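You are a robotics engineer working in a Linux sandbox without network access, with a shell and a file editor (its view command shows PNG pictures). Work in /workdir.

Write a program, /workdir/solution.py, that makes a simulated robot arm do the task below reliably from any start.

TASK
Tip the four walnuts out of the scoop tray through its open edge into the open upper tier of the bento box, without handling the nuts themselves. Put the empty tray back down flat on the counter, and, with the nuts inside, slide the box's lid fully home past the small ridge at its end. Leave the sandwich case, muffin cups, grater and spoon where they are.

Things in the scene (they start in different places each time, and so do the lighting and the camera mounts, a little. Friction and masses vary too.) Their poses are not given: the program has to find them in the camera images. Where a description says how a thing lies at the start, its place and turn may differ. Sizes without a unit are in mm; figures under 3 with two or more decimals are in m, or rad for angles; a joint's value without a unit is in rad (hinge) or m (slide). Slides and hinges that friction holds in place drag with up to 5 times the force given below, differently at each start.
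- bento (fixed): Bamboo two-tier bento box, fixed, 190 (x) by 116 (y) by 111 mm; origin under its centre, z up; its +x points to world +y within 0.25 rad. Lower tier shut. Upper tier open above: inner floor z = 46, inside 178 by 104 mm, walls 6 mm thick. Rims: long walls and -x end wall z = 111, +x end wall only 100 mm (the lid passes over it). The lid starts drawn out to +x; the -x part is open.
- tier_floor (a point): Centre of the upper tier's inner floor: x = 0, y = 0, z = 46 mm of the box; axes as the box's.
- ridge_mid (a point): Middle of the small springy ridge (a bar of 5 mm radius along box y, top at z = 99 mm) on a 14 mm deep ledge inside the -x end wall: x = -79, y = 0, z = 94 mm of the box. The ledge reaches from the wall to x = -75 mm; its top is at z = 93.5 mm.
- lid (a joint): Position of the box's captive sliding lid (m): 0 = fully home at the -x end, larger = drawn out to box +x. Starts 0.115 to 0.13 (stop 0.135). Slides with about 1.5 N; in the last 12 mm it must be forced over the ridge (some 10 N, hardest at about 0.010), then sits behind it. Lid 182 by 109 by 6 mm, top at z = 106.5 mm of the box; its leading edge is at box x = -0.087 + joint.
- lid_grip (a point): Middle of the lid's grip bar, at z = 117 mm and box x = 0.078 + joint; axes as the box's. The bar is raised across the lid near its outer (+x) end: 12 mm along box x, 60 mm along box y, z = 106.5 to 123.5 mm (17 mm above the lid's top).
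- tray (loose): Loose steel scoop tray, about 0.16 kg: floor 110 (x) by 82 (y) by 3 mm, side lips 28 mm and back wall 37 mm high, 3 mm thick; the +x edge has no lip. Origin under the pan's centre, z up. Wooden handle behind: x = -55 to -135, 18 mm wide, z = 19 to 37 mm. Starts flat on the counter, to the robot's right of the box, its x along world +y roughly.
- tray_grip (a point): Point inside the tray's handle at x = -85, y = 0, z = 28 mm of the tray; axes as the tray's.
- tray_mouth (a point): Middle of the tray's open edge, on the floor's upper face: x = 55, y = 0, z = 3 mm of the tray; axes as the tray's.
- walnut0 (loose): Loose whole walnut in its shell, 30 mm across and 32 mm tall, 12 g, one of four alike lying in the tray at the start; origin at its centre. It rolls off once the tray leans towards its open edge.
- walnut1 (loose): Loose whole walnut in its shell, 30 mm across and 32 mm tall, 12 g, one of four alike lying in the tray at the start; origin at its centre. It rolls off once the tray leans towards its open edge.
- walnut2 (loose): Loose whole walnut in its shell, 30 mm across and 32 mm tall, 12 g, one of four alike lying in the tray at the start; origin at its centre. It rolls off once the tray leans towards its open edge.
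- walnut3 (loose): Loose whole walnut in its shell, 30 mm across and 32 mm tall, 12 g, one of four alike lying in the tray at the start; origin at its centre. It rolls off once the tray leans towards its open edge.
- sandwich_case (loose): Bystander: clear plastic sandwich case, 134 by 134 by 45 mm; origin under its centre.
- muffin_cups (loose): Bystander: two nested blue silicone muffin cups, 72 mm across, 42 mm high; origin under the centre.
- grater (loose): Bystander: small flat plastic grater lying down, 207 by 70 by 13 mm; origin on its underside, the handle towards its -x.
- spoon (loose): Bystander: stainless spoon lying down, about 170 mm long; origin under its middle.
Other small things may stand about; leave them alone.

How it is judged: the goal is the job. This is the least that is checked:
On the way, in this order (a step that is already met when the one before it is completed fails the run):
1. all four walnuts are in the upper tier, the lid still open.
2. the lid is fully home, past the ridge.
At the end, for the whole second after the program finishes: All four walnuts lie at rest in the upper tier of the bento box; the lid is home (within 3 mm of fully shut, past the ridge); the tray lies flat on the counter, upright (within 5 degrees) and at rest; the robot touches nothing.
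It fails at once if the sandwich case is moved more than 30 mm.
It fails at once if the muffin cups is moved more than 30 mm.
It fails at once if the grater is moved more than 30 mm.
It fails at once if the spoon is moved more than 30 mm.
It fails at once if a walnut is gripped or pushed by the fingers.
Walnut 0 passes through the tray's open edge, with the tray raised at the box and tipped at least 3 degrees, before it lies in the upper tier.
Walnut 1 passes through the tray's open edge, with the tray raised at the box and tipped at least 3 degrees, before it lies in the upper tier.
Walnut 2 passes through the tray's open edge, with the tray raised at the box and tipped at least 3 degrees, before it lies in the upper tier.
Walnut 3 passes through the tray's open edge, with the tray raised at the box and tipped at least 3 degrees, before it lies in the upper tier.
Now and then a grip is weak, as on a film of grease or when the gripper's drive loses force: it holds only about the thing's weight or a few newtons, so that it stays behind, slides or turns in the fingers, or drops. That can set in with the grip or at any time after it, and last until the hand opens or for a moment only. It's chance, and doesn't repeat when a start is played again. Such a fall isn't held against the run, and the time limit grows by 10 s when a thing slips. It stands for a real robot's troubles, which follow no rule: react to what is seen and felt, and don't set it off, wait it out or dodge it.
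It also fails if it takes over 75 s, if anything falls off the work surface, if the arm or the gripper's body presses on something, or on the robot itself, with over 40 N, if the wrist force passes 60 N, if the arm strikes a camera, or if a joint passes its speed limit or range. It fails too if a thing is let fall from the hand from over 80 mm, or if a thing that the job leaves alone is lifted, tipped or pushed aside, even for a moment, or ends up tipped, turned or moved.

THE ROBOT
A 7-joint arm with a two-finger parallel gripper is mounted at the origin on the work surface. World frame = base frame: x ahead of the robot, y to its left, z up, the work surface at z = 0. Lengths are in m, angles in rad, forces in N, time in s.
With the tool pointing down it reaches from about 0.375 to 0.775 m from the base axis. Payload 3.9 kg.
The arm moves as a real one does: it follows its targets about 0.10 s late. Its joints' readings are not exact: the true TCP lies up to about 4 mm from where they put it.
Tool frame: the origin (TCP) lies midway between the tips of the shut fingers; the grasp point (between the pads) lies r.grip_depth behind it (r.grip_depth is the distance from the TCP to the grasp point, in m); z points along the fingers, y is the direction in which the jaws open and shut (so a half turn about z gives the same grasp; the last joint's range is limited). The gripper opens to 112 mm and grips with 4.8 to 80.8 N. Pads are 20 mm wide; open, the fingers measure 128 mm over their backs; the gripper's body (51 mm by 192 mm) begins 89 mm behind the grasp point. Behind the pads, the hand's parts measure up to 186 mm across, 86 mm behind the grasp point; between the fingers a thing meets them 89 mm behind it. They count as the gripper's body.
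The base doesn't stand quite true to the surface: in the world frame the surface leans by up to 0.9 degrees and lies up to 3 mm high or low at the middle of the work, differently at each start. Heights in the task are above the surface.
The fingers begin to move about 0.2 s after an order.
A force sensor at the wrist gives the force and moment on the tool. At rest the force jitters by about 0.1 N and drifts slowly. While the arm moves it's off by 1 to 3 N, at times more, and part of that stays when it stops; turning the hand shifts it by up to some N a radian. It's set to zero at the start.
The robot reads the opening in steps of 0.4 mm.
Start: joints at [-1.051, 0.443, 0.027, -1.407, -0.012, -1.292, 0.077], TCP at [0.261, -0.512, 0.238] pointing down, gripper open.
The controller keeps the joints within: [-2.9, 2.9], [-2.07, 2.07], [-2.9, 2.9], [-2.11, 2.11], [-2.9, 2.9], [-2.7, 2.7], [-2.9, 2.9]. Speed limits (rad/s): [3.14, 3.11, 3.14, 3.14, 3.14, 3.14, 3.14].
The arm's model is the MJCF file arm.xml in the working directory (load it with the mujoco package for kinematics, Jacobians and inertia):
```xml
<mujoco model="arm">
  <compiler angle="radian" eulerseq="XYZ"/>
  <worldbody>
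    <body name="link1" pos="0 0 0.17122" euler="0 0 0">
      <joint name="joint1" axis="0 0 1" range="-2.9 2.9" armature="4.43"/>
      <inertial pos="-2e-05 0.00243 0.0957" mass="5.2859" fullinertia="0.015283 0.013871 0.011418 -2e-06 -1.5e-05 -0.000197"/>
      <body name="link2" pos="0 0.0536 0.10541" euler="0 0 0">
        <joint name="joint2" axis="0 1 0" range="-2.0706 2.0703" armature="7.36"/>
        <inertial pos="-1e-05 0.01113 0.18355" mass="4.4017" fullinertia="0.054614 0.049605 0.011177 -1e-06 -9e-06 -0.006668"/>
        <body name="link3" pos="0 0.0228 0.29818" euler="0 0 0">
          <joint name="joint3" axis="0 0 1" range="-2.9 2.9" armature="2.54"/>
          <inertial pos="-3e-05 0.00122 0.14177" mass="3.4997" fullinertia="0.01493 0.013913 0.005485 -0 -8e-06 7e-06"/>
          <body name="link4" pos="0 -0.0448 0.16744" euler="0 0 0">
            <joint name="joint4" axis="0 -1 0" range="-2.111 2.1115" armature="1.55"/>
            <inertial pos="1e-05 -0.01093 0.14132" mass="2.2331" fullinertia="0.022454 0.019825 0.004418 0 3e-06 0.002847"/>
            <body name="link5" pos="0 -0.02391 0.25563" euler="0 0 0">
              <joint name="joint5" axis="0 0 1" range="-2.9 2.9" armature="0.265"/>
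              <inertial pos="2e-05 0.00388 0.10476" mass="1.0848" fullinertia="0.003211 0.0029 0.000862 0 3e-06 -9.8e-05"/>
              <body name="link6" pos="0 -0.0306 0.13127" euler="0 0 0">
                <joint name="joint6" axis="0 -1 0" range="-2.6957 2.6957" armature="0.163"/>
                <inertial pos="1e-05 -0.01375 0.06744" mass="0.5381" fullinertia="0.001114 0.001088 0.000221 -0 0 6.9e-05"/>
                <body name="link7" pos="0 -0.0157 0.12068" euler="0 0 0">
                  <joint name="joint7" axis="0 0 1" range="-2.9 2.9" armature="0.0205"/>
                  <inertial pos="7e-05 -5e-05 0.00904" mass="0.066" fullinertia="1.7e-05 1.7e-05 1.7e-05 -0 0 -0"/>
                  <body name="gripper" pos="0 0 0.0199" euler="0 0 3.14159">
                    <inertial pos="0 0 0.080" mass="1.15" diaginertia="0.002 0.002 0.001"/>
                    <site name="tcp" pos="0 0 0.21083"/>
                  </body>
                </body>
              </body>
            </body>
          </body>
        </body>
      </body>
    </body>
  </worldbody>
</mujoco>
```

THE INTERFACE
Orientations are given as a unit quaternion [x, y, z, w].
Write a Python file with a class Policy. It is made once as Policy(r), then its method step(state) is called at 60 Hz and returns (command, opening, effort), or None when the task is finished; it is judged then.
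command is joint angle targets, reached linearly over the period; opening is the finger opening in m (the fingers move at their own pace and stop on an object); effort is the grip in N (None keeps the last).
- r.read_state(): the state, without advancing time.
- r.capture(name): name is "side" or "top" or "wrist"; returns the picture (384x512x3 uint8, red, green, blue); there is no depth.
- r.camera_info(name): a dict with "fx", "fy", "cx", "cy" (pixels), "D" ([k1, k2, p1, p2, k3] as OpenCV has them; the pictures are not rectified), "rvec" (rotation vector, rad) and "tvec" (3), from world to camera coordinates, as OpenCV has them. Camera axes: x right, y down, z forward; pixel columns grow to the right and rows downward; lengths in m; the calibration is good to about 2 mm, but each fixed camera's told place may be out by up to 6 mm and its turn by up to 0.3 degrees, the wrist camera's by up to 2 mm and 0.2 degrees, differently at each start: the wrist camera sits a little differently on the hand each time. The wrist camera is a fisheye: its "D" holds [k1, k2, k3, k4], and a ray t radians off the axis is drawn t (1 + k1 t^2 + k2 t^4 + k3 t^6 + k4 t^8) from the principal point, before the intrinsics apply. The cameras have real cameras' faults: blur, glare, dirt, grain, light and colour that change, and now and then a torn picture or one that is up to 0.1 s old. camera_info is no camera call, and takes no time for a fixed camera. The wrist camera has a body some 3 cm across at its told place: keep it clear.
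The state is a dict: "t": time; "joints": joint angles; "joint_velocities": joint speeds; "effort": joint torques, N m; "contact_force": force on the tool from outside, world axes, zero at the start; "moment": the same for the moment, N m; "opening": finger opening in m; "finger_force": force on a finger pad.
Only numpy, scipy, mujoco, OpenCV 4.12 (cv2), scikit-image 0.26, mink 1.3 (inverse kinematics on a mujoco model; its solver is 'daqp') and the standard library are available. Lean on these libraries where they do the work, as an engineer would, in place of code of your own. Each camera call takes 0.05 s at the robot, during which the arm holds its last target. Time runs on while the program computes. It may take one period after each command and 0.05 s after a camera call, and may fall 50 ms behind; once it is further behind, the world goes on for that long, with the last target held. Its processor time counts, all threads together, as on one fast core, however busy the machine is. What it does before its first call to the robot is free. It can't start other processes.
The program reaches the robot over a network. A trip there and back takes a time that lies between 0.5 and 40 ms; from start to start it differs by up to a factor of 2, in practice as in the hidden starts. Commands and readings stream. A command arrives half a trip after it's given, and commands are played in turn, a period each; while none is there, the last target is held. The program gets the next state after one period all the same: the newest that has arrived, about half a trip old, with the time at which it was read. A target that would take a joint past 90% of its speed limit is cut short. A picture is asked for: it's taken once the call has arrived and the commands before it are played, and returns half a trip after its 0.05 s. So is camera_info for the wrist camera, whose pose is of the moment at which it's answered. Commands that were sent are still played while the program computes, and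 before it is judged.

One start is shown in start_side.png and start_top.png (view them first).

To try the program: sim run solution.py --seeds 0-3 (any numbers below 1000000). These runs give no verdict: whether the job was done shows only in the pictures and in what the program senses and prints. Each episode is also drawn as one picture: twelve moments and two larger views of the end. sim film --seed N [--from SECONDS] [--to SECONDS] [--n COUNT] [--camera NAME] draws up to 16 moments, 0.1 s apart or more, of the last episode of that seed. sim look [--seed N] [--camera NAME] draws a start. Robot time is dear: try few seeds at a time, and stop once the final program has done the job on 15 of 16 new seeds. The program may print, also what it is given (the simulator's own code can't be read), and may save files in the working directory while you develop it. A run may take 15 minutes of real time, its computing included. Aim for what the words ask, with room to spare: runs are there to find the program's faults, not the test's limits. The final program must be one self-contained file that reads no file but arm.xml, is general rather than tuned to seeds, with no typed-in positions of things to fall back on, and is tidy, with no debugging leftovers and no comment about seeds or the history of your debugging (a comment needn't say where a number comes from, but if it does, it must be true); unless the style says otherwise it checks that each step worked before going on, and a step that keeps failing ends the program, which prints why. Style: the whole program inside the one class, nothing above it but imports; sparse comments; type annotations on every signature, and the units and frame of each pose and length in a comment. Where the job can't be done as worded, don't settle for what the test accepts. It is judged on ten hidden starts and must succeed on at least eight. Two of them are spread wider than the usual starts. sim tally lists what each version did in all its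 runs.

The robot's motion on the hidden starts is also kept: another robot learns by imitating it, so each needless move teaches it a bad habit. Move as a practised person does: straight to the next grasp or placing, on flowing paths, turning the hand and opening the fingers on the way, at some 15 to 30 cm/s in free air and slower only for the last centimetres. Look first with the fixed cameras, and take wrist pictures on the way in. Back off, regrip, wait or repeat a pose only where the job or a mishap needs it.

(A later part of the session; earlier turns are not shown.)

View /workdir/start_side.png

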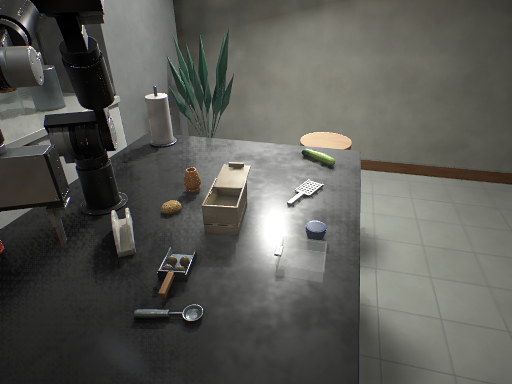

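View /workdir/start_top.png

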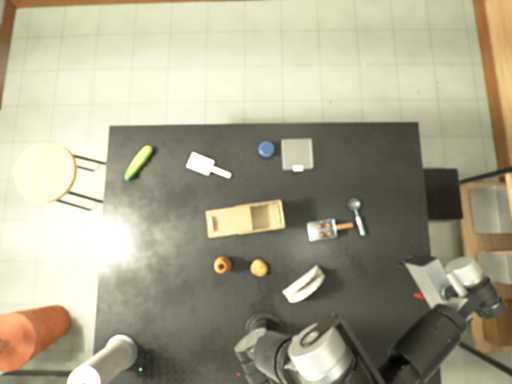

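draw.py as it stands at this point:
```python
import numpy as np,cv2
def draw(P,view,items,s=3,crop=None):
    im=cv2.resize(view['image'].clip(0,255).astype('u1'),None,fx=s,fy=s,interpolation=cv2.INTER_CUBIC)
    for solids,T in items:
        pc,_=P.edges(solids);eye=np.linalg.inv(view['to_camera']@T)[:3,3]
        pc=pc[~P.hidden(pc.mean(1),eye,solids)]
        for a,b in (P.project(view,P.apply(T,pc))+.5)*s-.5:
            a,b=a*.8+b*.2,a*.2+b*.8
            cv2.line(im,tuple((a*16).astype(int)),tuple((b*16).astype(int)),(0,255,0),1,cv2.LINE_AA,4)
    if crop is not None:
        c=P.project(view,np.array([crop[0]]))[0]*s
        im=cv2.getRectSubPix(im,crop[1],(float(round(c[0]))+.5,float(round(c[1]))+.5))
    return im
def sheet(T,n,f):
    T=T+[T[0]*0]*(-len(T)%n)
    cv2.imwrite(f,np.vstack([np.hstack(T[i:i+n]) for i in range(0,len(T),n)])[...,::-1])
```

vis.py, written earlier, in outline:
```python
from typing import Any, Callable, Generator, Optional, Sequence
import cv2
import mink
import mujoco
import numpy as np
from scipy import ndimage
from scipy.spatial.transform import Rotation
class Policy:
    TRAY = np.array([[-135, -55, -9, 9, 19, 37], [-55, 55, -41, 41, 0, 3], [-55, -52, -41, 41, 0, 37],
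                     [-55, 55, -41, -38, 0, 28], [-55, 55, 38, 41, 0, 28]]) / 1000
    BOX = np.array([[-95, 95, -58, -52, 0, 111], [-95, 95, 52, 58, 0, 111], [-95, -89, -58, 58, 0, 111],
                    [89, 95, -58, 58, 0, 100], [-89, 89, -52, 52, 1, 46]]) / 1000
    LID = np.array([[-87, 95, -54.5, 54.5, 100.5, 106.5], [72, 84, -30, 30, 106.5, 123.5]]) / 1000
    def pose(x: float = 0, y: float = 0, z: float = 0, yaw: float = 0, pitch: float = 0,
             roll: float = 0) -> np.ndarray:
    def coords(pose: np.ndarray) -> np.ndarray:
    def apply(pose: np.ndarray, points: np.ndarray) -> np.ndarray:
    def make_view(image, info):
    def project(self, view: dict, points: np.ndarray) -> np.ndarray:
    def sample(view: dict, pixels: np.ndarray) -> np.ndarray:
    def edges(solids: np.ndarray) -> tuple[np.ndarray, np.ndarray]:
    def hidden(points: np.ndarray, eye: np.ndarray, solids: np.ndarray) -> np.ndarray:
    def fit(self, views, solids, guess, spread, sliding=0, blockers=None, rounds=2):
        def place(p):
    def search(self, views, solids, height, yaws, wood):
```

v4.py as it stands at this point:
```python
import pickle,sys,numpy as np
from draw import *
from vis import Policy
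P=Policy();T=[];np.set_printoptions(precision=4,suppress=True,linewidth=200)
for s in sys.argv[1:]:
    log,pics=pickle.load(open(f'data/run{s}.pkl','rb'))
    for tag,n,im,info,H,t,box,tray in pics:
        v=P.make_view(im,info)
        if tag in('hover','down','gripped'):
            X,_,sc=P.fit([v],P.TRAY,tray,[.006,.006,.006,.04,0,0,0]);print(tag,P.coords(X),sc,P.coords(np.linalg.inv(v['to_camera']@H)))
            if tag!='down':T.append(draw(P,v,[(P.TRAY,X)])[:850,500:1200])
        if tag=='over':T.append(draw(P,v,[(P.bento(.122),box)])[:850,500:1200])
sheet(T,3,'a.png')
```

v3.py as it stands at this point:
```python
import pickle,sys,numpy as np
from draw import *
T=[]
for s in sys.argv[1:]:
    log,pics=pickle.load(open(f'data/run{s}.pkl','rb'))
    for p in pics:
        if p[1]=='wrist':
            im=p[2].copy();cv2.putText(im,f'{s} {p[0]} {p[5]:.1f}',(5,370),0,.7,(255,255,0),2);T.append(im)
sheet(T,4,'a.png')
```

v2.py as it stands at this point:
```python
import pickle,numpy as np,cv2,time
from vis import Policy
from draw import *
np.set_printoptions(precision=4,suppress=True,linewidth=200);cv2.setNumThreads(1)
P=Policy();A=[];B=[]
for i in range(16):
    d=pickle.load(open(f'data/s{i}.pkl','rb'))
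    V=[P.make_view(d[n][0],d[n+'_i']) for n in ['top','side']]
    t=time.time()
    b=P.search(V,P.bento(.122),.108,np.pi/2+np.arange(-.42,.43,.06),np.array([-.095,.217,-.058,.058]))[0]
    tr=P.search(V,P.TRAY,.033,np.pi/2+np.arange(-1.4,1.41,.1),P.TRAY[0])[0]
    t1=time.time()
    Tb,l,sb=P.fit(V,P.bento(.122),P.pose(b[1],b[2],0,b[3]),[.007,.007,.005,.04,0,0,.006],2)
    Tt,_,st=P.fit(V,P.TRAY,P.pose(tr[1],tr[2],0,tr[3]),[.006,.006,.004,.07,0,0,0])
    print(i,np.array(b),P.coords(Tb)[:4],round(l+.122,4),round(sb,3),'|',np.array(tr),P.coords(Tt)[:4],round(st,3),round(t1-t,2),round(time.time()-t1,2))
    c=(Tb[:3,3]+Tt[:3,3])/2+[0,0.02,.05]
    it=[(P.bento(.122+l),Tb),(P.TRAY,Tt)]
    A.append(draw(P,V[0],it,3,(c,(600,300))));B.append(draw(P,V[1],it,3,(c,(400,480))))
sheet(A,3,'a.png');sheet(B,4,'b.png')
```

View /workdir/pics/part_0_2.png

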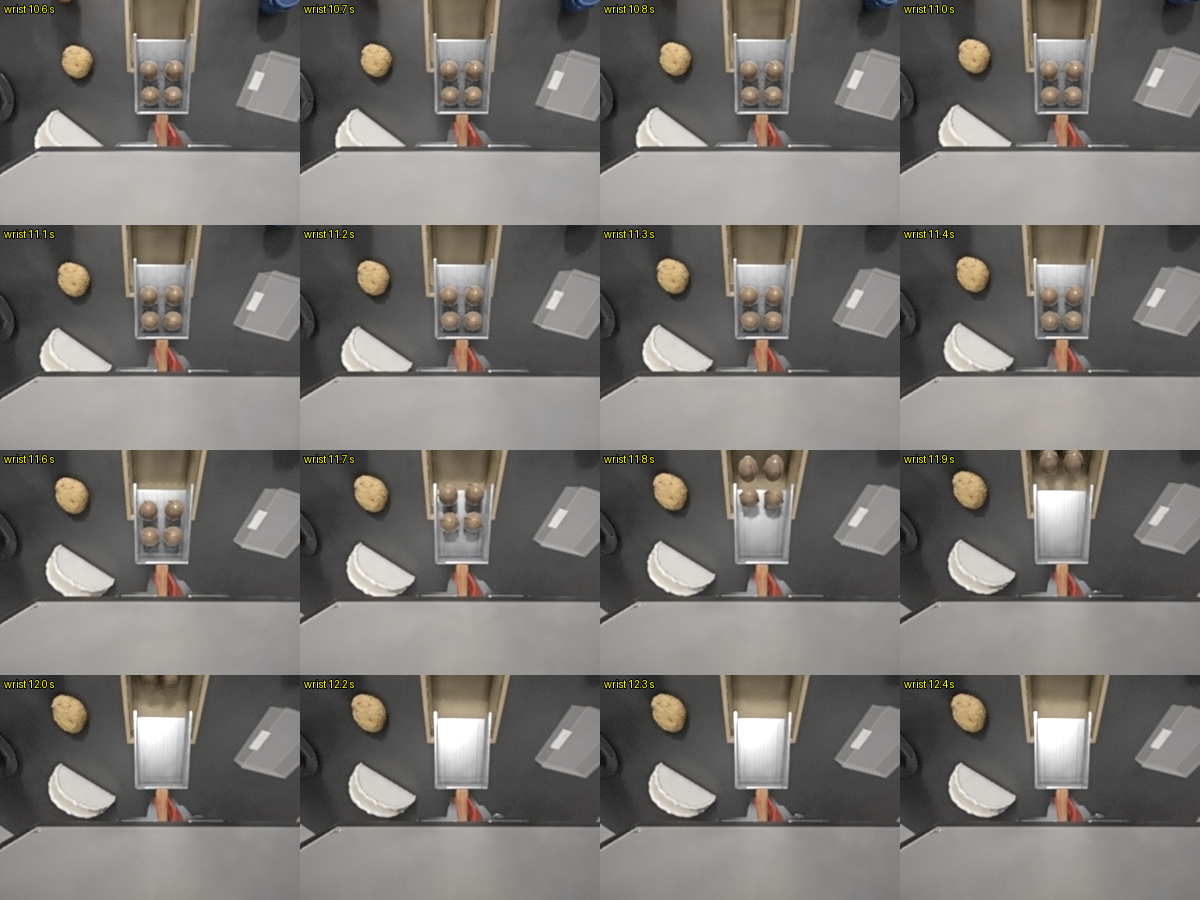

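```bash
cd /workdir; cat > v5.py <<'E'
import pickle,numpy as np,cv2
im=np.full((1000,1700,3),255,'u1');col=[(0,0,255),(0,160,0),(255,0,0),(0,0,0),(200,0,200)]
for j,s in enumerate([1,2]):
    log,pics=pickle.load(open(f'data/run{s}.pkl','rb'));k=0
    for p in pics:
        if p[1]=='wrist' and p[0] in('gripped','ready','over','poured','back'):
            v=p[2][125:140,200:380].mean((0,2));cv2.polylines(im,[np.c_[np.arange(180)*9,500*j+490-v*2.4].astype('i4')],False,col[k],1,cv2.LINE_AA);k+=1
for x in range(0,180,10):cv2.line(im,(x*9,0),(x*9,1000),(220,)*3);cv2.putText(im,str(200+x),(x*9,20),0,.5,(0,0,0))
cv2.imwrite('a.png',im)
E
python v5.py
```

View /workdir/a.png

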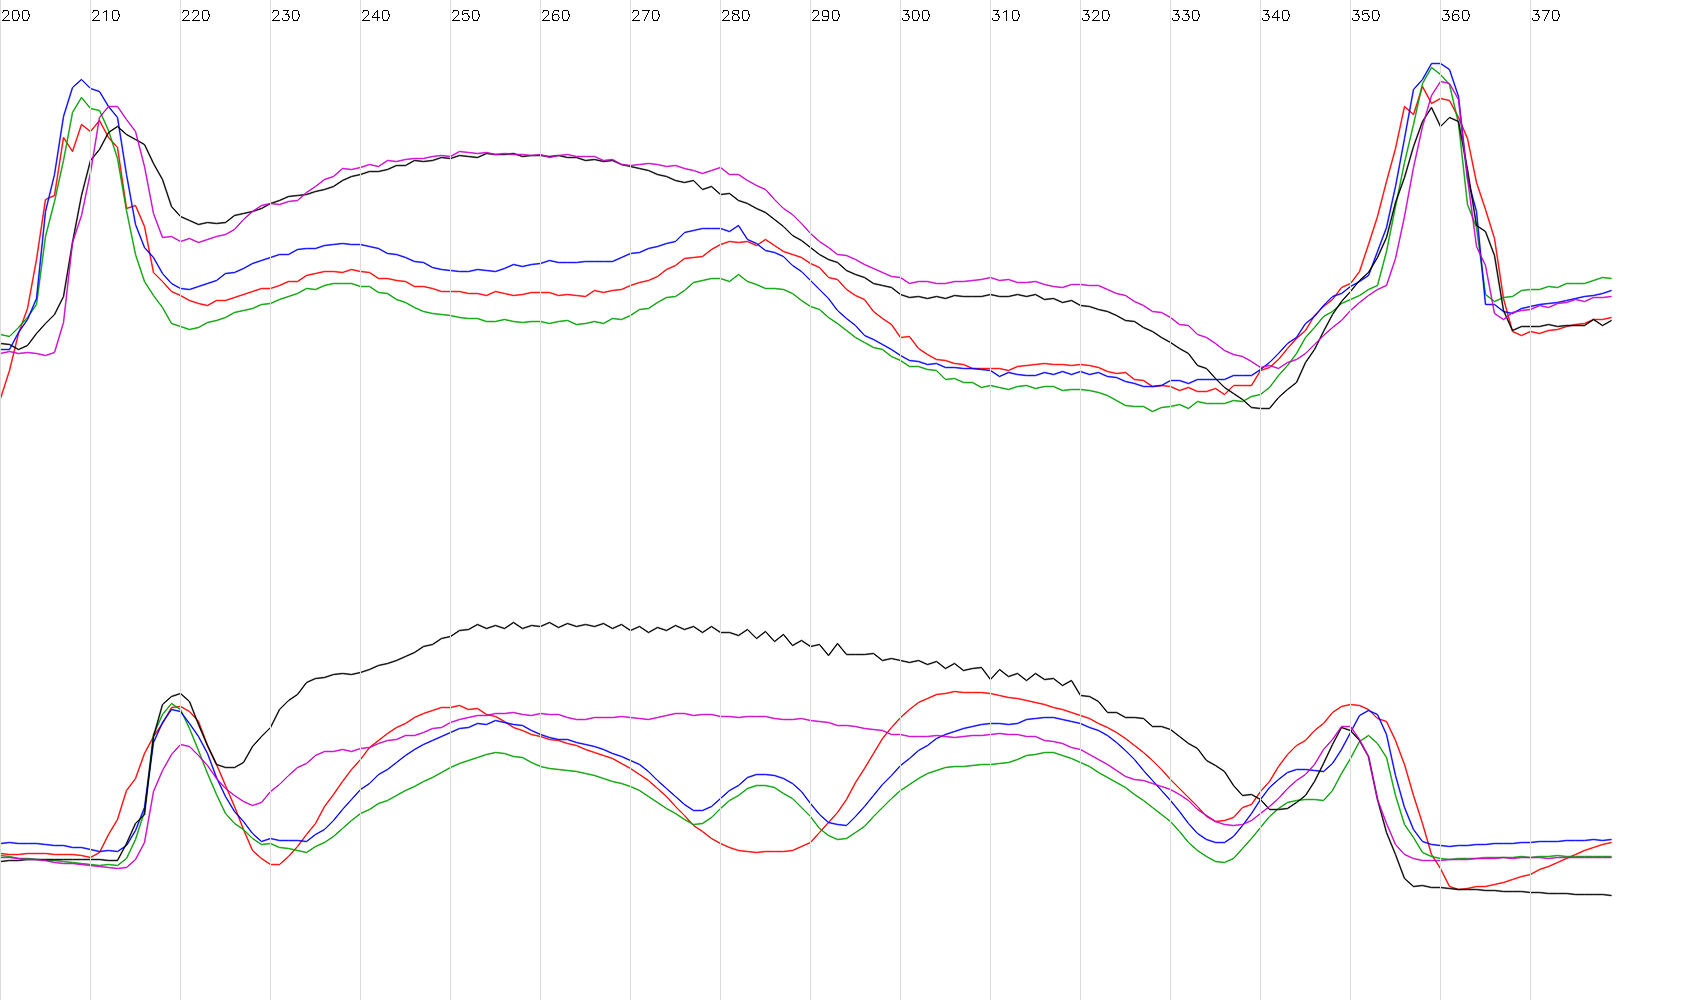

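```bash
cd /workdir; cat > vis.py <<'E'
from collections import deque
from typing import Any, Callable, Generator, Iterator, Optional, Sequence

import cv2
import mink
import mujoco
import numpy as np
from scipy import ndimage
from scipy.spatial.transform import Rotation


class Policy:
    """Tips the walnuts from the scoop tray into the bento box, puts the tray back and shuts the lid.

    Units are m, rad, s, N and N m. A pose is a 4x4 matrix, in the world frame unless noted.
    The hand frame lies at the grasp point: x towards the wrist camera, z up the fingers.
    Positive pitch lowers a frame's +x end.
    """

    # Cuboids (x0, x1, y0, y1, z0, z1), mm scaled to m. Tray frame: handle, floor, three sheet walls.
    TRAY = np.array([[-135, -55, -9, 9, 19, 37], [-55, 55, -41, 41, 0, 3], [-53.5, -53.5, -41, 41, 2, 37],
                     [-55, 55, -39.5, -39.5, 2, 28], [-55, 55, 39.5, 39.5, 2, 28]]) / 1000
    # Box frame: four walls and the lower tier; then the lid and its bar when home.
    BOX = np.array([[-95, 95, -58, -52, 0, 111], [-95, 95, 52, 58, 0, 111], [-95, -89, -58, 58, 0, 111],
                    [89, 95, -58, 58, 0, 100], [-89, 89, -52, 52, 1, 46]]) / 1000
    LID = np.array([[-87, 95, -54.5, 54.5, 100.5, 106.5], [72, 84, -30, 30, 106.5, 123.5]]) / 1000
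#CONST
    # ---- Geometry ----

    @staticmethod
    def pose(x: float = 0, y: float = 0, z: float = 0, yaw: float = 0, pitch: float = 0,
             roll: float = 0) -> np.ndarray:
        """Pose from a position (m) and angles (rad) in its parent frame."""
        out = np.eye(4)
        out[:3, :3] = Rotation.from_euler("ZYX", [yaw, pitch, roll]).as_matrix()
        out[:3, 3] = x, y, z
        return out

    @staticmethod
    def coords(pose: np.ndarray) -> np.ndarray:
        """x, y, z (m), yaw, pitch, roll (rad) of a pose in its parent frame."""
        return np.r_[pose[:3, 3], Rotation.from_matrix(pose[:3, :3]).as_euler("ZYX")]

    @staticmethod
    def apply(pose: np.ndarray, points: np.ndarray) -> np.ndarray:
        """Points (m) taken from a pose's own frame to its parent frame."""
        return points @ pose[:3, :3].T + pose[:3, 3]

    def bento(self, lid: float) -> np.ndarray:
        """Cuboids (m, box frame) of the box with the lid drawn out by `lid` (m)."""
        return np.vstack([self.BOX, self.LID + [lid, lid, 0, 0, 0, 0]])

    @staticmethod
    def edges(solids: np.ndarray) -> tuple[np.ndarray, np.ndarray]:
        """Short pieces of the cuboids' edges (end points, m, the cuboids' frame) and each one's cuboid."""
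        pieces, owners = [], []
        for owner, solid in enumerate(solids):
            corners = np.stack(np.meshgrid(*solid.reshape(3, 2), indexing="ij"), -1)
            for axis in range(3):
                for a, b in np.moveaxis(corners, axis, 2).reshape(4, 2, 3):
                    knots = np.linspace(a, b, round(np.linalg.norm(b - a) / 0.018) + 1)
                    pieces += zip(knots[:-1], knots[1:])
                    owners += [owner] * (len(knots) - 1)
        return np.array(pieces), np.array(owners)

    @staticmethod
    def hidden(points: np.ndarray, eye: np.ndarray, solids: np.ndarray) -> np.ndarray:
        """Which points the cuboids hide from the eye (all in m, in the cuboids' frame)."""
        rays = eye - points + 1e-12
        cuts = (solids.reshape(-1, 3, 2) - points[:, None, :, None]) / rays[:, None, :, None]
        enter, leave = cuts.min(3).max(2), cuts.max(3).min(2)
        return (leave >= np.maximum(enter, 1e-4)).any(1)

    # ---- Vision ----
#LOOK
    def project(self, view: dict[str, Any], points: np.ndarray) -> np.ndarray:
        """Pixels of points (m, world frame)."""
        local = self.apply(view["to_camera"], points.reshape(-1, 3))
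        local[:, 2] = np.maximum(local[:, 2], 1e-3)
        lens = cv2.fisheye if view["wrist"] else cv2
        pixels = lens.projectPoints(local[:, None], np.zeros(3), np.zeros(3), view["K"], view["D"])[0]
        return pixels.reshape(*points.shape[:-1], 2)

    @staticmethod
    def sample(view: dict[str, Any], pixels: np.ndarray) -> np.ndarray:
        return cv2.remap(view["light"], pixels.astype(np.float32), None, cv2.INTER_LINEAR,
                         borderMode=cv2.BORDER_REPLICATE)

    def search(self, views: Sequence[dict[str, Any]], solids: np.ndarray, wood: np.ndarray, height: float,
               yaws: np.ndarray) -> tuple[np.ndarray, float]:
        """Rough world pose and score of a thing standing on the counter.

        Matches its top edges near `height` (m above the counter) and its wooden patch
        (x0, x1, y0, y1, m, own frame) against plan views, at each world yaw (rad).
        """
        cell = 0.004  # m
        plan = np.dstack(np.meshgrid(np.arange(200) * cell + 0.15, np.arange(320) * cell - 0.62, height, indexing="ij"))
        field = np.zeros(plan.shape, np.float32)
        for view in views:
            pixels = self.project(view, cv2.resize(plan, None, fx=0.25, fy=0.25))
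            flat = np.log(self.sample(view, cv2.resize(pixels, None, fx=4, fy=4)) ** (1 / 2.2) + 0.1)
            grey = flat.mean(2, keepdims=True)
            gx, gy = np.gradient(2 * flat - grey, axis=(0, 1))
            grain = ((gx + 1j * gy) ** 2).sum(2) / ((gx ** 2 + gy ** 2).sum(2) + 0.01)
            warm = flat[..., 0] - flat[..., 2]
            field += np.dstack([grain.real, grain.imag, np.tanh(4 * (warm - np.median(warm)))]) / len(views)
        layers = cv2.split(cv2.GaussianBlur(field, (0, 0), 0.8))

        pieces, owners = self.edges(solids)
        pieces = pieces[(pieces[:, :, 2] == solids[owners, 5:]).all(1) & (abs(pieces[:, 0, 2] - height) < 0.007)]
        points = np.linspace(pieces[:, 0], pieces[:, 1], 4, endpoint=False).reshape(-1, 3)
        along = np.tile(pieces[:, 1] - pieces[:, 0], (4, 1))
        half = int(np.linalg.norm(points[:, :2], axis=1).max() / cell) + 4
        offsets = np.dstack(np.mgrid[-half:half + 1, -half:half + 1]) * cell
        found = []
        for yaw in yaws:
            turn = self.pose(yaw=yaw)
            template = np.zeros((*offsets.shape[:2], 3), np.float32)
            cells = np.round(self.apply(turn, points)[:, :2].T / cell).astype(int) + half
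            angle = 2 * (np.arctan2(along[:, 1], along[:, 0]) + yaw)
            np.add.at(template[..., :2], tuple(cells), -np.c_[np.cos(angle), np.sin(angle)] / len(points))
            x, y = np.moveaxis(offsets @ turn[:2, :2], 2, 0)
            outside = np.max([wood[0] - x, x - wood[1], wood[2] - y, y - wood[3]], 0)
            patch, border = outside < 0, (outside >= 0) & (outside < 4 * cell)
            template[..., 2] = 0.5 * (patch / patch.sum() - border / border.sum())
            score = sum(cv2.filter2D(layer, -1, kernel, borderType=cv2.BORDER_CONSTANT)
                        for layer, kernel in zip(layers, cv2.split(template)))
            peak = np.unravel_index(score.argmax(), score.shape)
            found.append((float(score[peak]), *plan[peak][:2], yaw))
        score, x, y, yaw = max(found)
        return self.pose(x, y, 0, yaw), score

    def profiles(self, view: dict[str, Any], ends: np.ndarray, across: np.ndarray, crest: np.ndarray) -> np.ndarray:
        """Evidence for each edge piece (ends in pixels) at offsets across it, five columns to a step of `across`.

        The crest of a sheet wall shows as a bright line, any other edge as a change of colour.
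        """
        spots = np.linspace(ends[:, 0], ends[:, 1], 7, axis=1)[:, 1:-1]
        pixels = spots[:, :, None] + across[:, None, None] * np.arange(-30, 31)[:, None]
        strip = self.sample(view, pixels.reshape(-1, 61, 2)).reshape(-1, 5, 61, 3).mean(1)
        strip /= strip[:, 22:39].mean(1, keepdims=True) + 0.01
        change = np.gradient(strip, axis=1)
        change = np.linalg.norm(2.5 * change - 1.5 * change.mean(2, keepdims=True), axis=2)
        line = np.maximum(-5 * ndimage.gaussian_filter1d(strip.mean(2), 1.0, axis=1, order=2), 0)
        evidence = np.where(crest[:, None], line, change)
        evidence /= evidence + 0.3
        evidence -= ndimage.uniform_filter1d(evidence, 21, axis=1)
        evidence[:, [0, -1]] = 0
        return cv2.resize(evidence, None, fx=5, fy=1, interpolation=cv2.INTER_CUBIC)

    def fit(self, views: Sequence[dict[str, Any]], solids: np.ndarray, guess: np.ndarray, spread: Sequence[float],
            cover: Sequence[tuple[np.ndarray, np.ndarray]] = ()) -> tuple[np.ndarray, float]:
        """World pose near `guess` that best lays the cuboids' edges on the pictures, and its score.

        `spread` is the guess's uncertainty (m and rad in its own frame, ordered as in `coords`).
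        `cover` lists the world pose and cuboids of whatever is in the way.
        """
        pieces, owners = self.edges(solids)
        middles = pieces.mean(1)
        sheet = (solids[:, ::2] == solids[:, 1::2]).any(1)
        crest = sheet[owners] & (middles[:, 2] == solids[owners, 5])
        spread = np.array(spread) + 1e-6
        best, merit = np.zeros(6), 0.0
        for width, first in ((1.2, 2000), (0.3, 300)):
            nudged = [guess @ self.pose(*(best + nudge)) for nudge in 1e-4 * np.eye(7, 6)]
            tables, slopes = [], []
            for view in views:
                eye = np.linalg.inv(view["to_camera"])[:3, 3]
                world = self.apply(nudged[6], pieces)
                ends = self.project(view, world)
                along = ends[:, 1] - ends[:, 0]
                length = np.linalg.norm(along, axis=1, keepdims=True)
                stride, last_row = (2, 258) if view["wrist"] else (1, 380)  # pixels; the hand fills the rows below
                seen = (length[:, 0] > 1.5) & ((ends > 3) & (ends < [508, last_row])).all((1, 2))
                for place, cuboids in [(nudged[6], solids), *cover]:
                    to_local = np.linalg.inv(place)
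                    seen &= ~self.hidden(self.apply(to_local, world.mean(1)), self.apply(to_local, eye), cuboids)
                if seen.sum() < 4:
                    continue
                normal = along[seen, ::-1] * [1, -1] / length[seen]
                moved = self.project(view, np.stack([self.apply(place, middles[seen]) for place in nudged]))
                slopes.append(((moved[:6] - moved[6]) * normal).sum(2) / 1e-4 * 5 / stride)
                tables.append(self.profiles(view, ends[seen], stride * normal, crest[seen]))
            if not tables:
                return guess, 0.0
            table, slope = np.vstack(tables), np.hstack(slopes)

            # Cross-entropy search, with each edge's shift linear in the pose.
            mean, scatter = best, np.diag((width * spread) ** 2)
            for count in (first, 500, 300, 200, 200, 200):
                trials = self.random.multivariate_normal(mean, scatter, count)
                columns = np.clip((trials - best) @ slope + table.shape[1] / 2, 0, table.shape[1] - 1).astype(int)
                score = table[np.arange(len(table)), columns].mean(1)
                elite = np.argsort(0.003 * ((trials / spread) ** 2).sum(1) - score)[:20]
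                mean, scatter, merit = trials[elite[:5]].mean(0), 1.3 * np.cov(trials[elite].T), score[elite[0]]
            best = mean
        return guess @ self.pose(*best), float(merit)
#BODY
E
cat >> draw.py <<'E'
def mk(im,info):
    from scipy.spatial.transform import Rotation
    C=np.eye(4);C[:3,:3]=Rotation.from_rotvec(np.array(info['rvec'])).as_matrix();C[:3,3]=info['tvec'];w=len(info['D'])==4
    return dict(image=im,wrist=w,to_camera=C,light=cv2.GaussianBlur((im.astype('f4')/255)**2.2,(0,0),1.4 if w else .7),K=np.array([[info["fx"], 0, info["cx"]], [0, info["fy"], info["cy"]], [0, 0, 1]]),D=np.array(info['D'],float))
np.set_printoptions(precision=4,suppress=True,linewidth=200);cv2.setNumThreads(1)
E
cat > v4.py <<'E'
import pickle,sys,numpy as np,time
from draw import *
from vis import Policy
P=Policy();P.random=np.random.default_rng(0);T=[];inv=np.linalg.inv
F=np.array([[-.013,.013,-.03,.03,-.012,.08]])
for s in sys.argv[1:]:
    log,pics=pickle.load(open(f'data/run{s}.pkl','rb'))
    for tag,n,im,info,H,t,box,tray in pics:
        v=mk(im,info)
        if n!='wrist':continue
        tray=tray.copy();tray[2,3]=0;box=box.copy();box[2,3]=0
        if tag in('hover','down','gripped'):
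            t0=time.time();X,sc=P.fit([v],P.TRAY,tray,[.006,.006,.004,.04,0,0]);print(tag,P.coords(X),sc,time.time()-t0);G=inv(H)@X
            if tag=='hover':T.append(draw(P,v,[(P.TRAY,X)])[:850,500:1200])
        if tag in('gripped','ready','over','poured','back'):
            X,sc=P.fit([v],P.TRAY,H@G,[.003,.002,.006,.02,.06,.01]);print('   inhand',tag,P.coords(inv(H)@X),sc)
        if tag in('over','poured'):
            B,sc=P.fit([v],P.bento(.122),box,[.006,.006,.004,.01,0,0],[(X,P.TRAY+[-.002,.002,-.004,.004,0,0])]);print('box',tag,P.coords(B),sc)
            if tag=='over':T.append(draw(P,v,[(P.bento(.122),B)])[:850,500:1200])
        if tag in('lid','end'):
            S=P.bento(.122 if tag=='lid' else 0);B,sc=P.fit([v],S,box,[.007,.006,.004,.01,0,0],[(H,F)]);print('box',tag,P.coords(B),sc);T.append(draw(P,v,[(S,B)])[:850,500:1200])
sheet([cv2.resize(x,None,fx=.7,fy=.7) for x in T],4,'a.png')
E
OMP_NUM_THREADS=1 python v4.py 1 2
cat > v2.py <<'E'
import pickle,numpy as np,cv2,time
from vis import Policy
from draw import *
P=Policy();P.random=np.random.default_rng(0)
for i in range(16):
    d=pickle.load(open(f'data/s{i}.pkl','rb'))
    V=[mk(d[n][0],d[n+'_i']) for n in ['top','side']]
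    t=time.time()
    b,sb=P.search(V,P.bento(.122),np.array([-.095,.217,-.058,.058]),.108,np.pi/2+np.arange(-.42,.43,.07))
    tr,st=P.search(V,P.TRAY,P.TRAY[0],.033,np.pi/2+np.arange(-1.4,1.41,.1))
    t1=time.time()-t
    print(i,round(sb,2),round(st,2),round(t1,2))
    for W in [V,V[:1],V[1:]]:
        Tb,sb=P.fit(W,P.bento(.122),b,[.007,.007,0,.04,0,0]);Tt,st=P.fit(W,P.TRAY,tr,[.006,.006,0,.07,0,0])
        print('    ',P.coords(Tb)[[0,1,3]],round(sb,2),P.coords(Tt)[[0,1,3]],round(st,2))
E
OMP_NUM_THREADS=1 python v2.py
```

View /workdir/a.png

```text
hover [ 0.5637 -0.1897  0.0008  1.7528 -0.     -0.    ] 0.5282462239265442 0.042424917221069336
down [ 0.5641 -0.189   0.0005  1.7593 -0.      0.    ] 0.4976821541786194 0.018736600875854492
gripped [ 0.5655 -0.1884  0.0006  1.7614 -0.      0.    ] 0.49051326513290405 0.015921592712402344
   inhand gripped [ 0.0748  0.0021 -0.0193  0.017   0.0148 -0.0022] 0.4950762391090393
   inhand ready [ 0.0731  0.0024 -0.0204  0.0165  0.0186 -0.0029] 0.5551218390464783
   inhand over [ 0.0731  0.0025 -0.0203  0.0169  0.0175 -0.0032] 0.5397292375564575
box over [0.5667 0.2256 0.0006 1.7106 0.     0.    ] 0.21450510621070862
   inhand poured [ 0.0719  0.0008 -0.025  -0.0011  0.0415 -0.0005] 0.47062066197395325
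box poured [ 0.5644  0.2334  0.0016  1.7137 -0.     -0.    ] 0.18528036773204803
   inhand back [ 0.0723  0.0012 -0.0245  0.0067  0.0391 -0.0022] 0.5572931170463562
box lid [0.5598 0.2326 0.     1.7134 0.     0.    ] 0.0
box end [ 0.5656  0.2208  0.0036  1.713   0.     -0.    ] 0.20708683133125305
hover [ 0.5664 -0.221  -0.0034  0.9507 -0.     -0.    ] 0.5426273941993713 0.018190383911132812
down [ 0.5663 -0.2227 -0.0019  0.9464  0.      0.    ] 0.5169321298599243 0.017409324645996094
gripped [ 0.5659 -0.2217 -0.002   0.9375 -0.      0.    ] 0.5189126133918762 0.0176084041595459
   inhand gripped [ 0.0794 -0.0009 -0.0425 -0.0115 -0.0092  0.0001] 0.5253256559371948
   inhand ready [ 0.079  -0.0003 -0.0446 -0.0057  0.0225  0.0029] 0.5676184296607971
   inhand over [ 0.0784 -0.0004 -0.044  -0.0072  0.0119 -0.0012] 0.5303362607955933
box over [ 0.4796  0.0434  0.0016  1.3452 -0.     -0.    ] 0.30148640275001526
   inhand poured [ 0.0773 -0.0003 -0.0496 -0.0085  0.0406 -0.0001] 0.5714148879051208
box poured [ 0.479   0.0432  0.002   1.3519 -0.     -0.    ] 0.12247662991285324
   inhand back [ 0.077  -0.0001 -0.0503 -0.0082  0.0551 -0.0015] 0.5458760857582092
box lid [0.4784 0.0465 0.     1.3514 0.     0.    ] 0.0
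box end [ 0.4778  0.0406  0.007   1.3551 -0.      0.    ] 0.3453453779220581
0 0.6 0.69 0.78
     [0.4455 0.1073 1.3027] 0.27 [ 0.5147 -0.0869  1.2976] 0.29
     [0.453  0.1093 1.3204] 0.29 [ 0.5223 -0.0873  1.2674] 0.34
     [0.4427 0.1153 1.2891] 0.28 [ 0.5142 -0.0869  1.2881] 0.3
1 0.78 0.65 0.71
     [0.5666 0.2319 1.7196] 0.37 [ 0.5663 -0.1754  1.7442] 0.34
     [0.5652 0.2325 1.7387] 0.35 [ 0.5618 -0.1764  1.7453] 0.42
     [0.5694 0.223  1.7213] 0.42 [ 0.5696 -0.1902  1.7491] 0.44
2 0.76 0.71 0.7
     [0.4836 0.0466 1.3689] 0.29 [ 0.5754 -0.2195  0.9674] 0.27
     [0.4838 0.0474 1.3525] 0.31 [ 0.5736 -0.2157  0.9615] 0.24
     [0.483  0.0475 1.3653] 0.29 [ 0.5753 -0.2204  0.9777] 0.34
3 0.72 0.8 0.68
     [0.4421 0.1951 1.5736] 0.29 [ 0.5125 -0.2158  1.7557] 0.34
     [0.4358 0.1952 1.5695] 0.36 [ 0.5099 -0.2107  1.7397] 0.32
     [0.4458 0.1853 1.5763] 0.29 [ 0.5134 -0.2186  1.7605] 0.42
4 0.73 0.72 0.68
     [0.4494 0.2029 1.345 ] 0.27 [ 0.6103 -0.011   1.9506] 0.28
     [0.452  0.2028 1.3422] 0.35 [ 0.6123 -0.0101  1.915 ] 0.3
     [0.449  0.2033 1.3553] 0.22 [ 0.6097 -0.0093  1.973 ] 0.29
5 0.62 0.67 0.68
     [0.6453 0.0433 1.4433] 0.28 [ 0.5221 -0.2018  0.7028] 0.29
     [0.6487 0.0416 1.4465] 0.31 [ 0.5214 -0.1973  0.6642] 0.28
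     [0.6447 0.0496 1.4445] 0.3 [ 0.5221 -0.2021  0.7045] 0.35
6 0.79 0.6 0.67
     [0.6389 0.0462 1.4829] 0.29 [ 0.471  -0.0447  1.772 ] 0.23
     [0.6389 0.0436 1.5016] 0.31 [ 0.4668 -0.048   1.7877] 0.29
     [0.6387 0.049  1.4724] 0.29 [ 0.4709 -0.0403  1.7833] 0.31
7 0.6 0.75 0.68
     [0.4416 0.2268 1.4231] 0.27 [ 0.4642 -0.1505  1.7806] 0.32
     [0.4455 0.226  1.4307] 0.33 [ 0.4687 -0.1501  1.7297] 0.31
     [0.4409 0.2287 1.425 ] 0.24 [ 0.4647 -0.1519  1.7719] 0.34
8 0.65 0.75 0.68
     [0.509  0.1754 1.6563] 0.29 [ 0.5001 -0.1872  1.0879] 0.32
     [0.5096 0.1798 1.6586] 0.36 [ 0.4983 -0.1843  1.1074] 0.3
     [0.5108 0.168  1.6687] 0.27 [ 0.5003 -0.1878  1.0932] 0.34
9 0.61 0.7 0.69
     [0.5691 0.0649 1.6443] 0.26 [ 0.5277 -0.1713  1.1239] 0.27
     [0.5809 0.0679 1.6616] 0.24 [ 0.5368 -0.1727  1.1023] 0.3
     [0.5667 0.0681 1.6518] 0.35 [ 0.526  -0.1718  1.1177] 0.35
10 0.57 0.65 0.7
     [0.4603 0.0575 1.369 ] 0.21 [ 0.4873 -0.1355  1.5728] 0.24
     [0.4653 0.0496 1.3728] 0.32 [ 0.4893 -0.1398  1.5876] 0.33
     [0.4582 0.0679 1.3899] 0.23 [ 0.4875 -0.1299  1.56  ] 0.29
11 0.51 0.72 0.74
     [0.4777 0.1723 1.3382] 0.24 [ 0.4493 -0.2361  2.0991] 0.37
     [0.4679 0.1721 1.297 ] 0.23 [ 0.4451 -0.2339  2.0829] 0.32
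     [0.4784 0.1748 1.3361] 0.27 [ 0.4491 -0.237   2.1126] 0.47
12 0.73 0.74 0.7
     [0.5068 0.2559 1.3815] 0.35 [ 0.5007 -0.0587  2.046 ] 0.36
     [0.5117 0.2575 1.3693] 0.34 [ 0.5066 -0.0575  2.0002] 0.46
     [0.5049 0.2554 1.3905] 0.39 [ 0.4996 -0.0582  2.0501] 0.41
13 0.63 0.71 0.75
     [0.5223 0.2637 1.4232] 0.28 [ 0.6261 -0.0562  2.0529] 0.33
     [0.5292 0.2618 1.4224] 0.27 [ 0.6319 -0.0533  2.0333] 0.36
     [0.5184 0.2729 1.4297] 0.33 [ 0.625  -0.0557  2.0432] 0.41
14 0.68 0.75 0.75
     [0.5311 0.1424 1.679 ] 0.33 [ 0.5477 -0.0635  2.0515] 0.31
     [0.5331 0.1443 1.692 ] 0.35 [ 0.5505 -0.06    2.0138] 0.36
     [0.5319 0.1382 1.682 ] 0.33 [ 0.5509 -0.0717  2.0476] 0.42
15 0.65 0.77 0.63
     [0.5131 0.2436 1.326 ] 0.32 [ 0.5741 -0.0471  2.0015] 0.35
     [0.5132 0.2434 1.33  ] 0.31 [ 0.5747 -0.0422  1.9439] 0.39
     [0.5134 0.2413 1.3265] 0.34 [ 0.5762 -0.053   1.9896] 0.41
```

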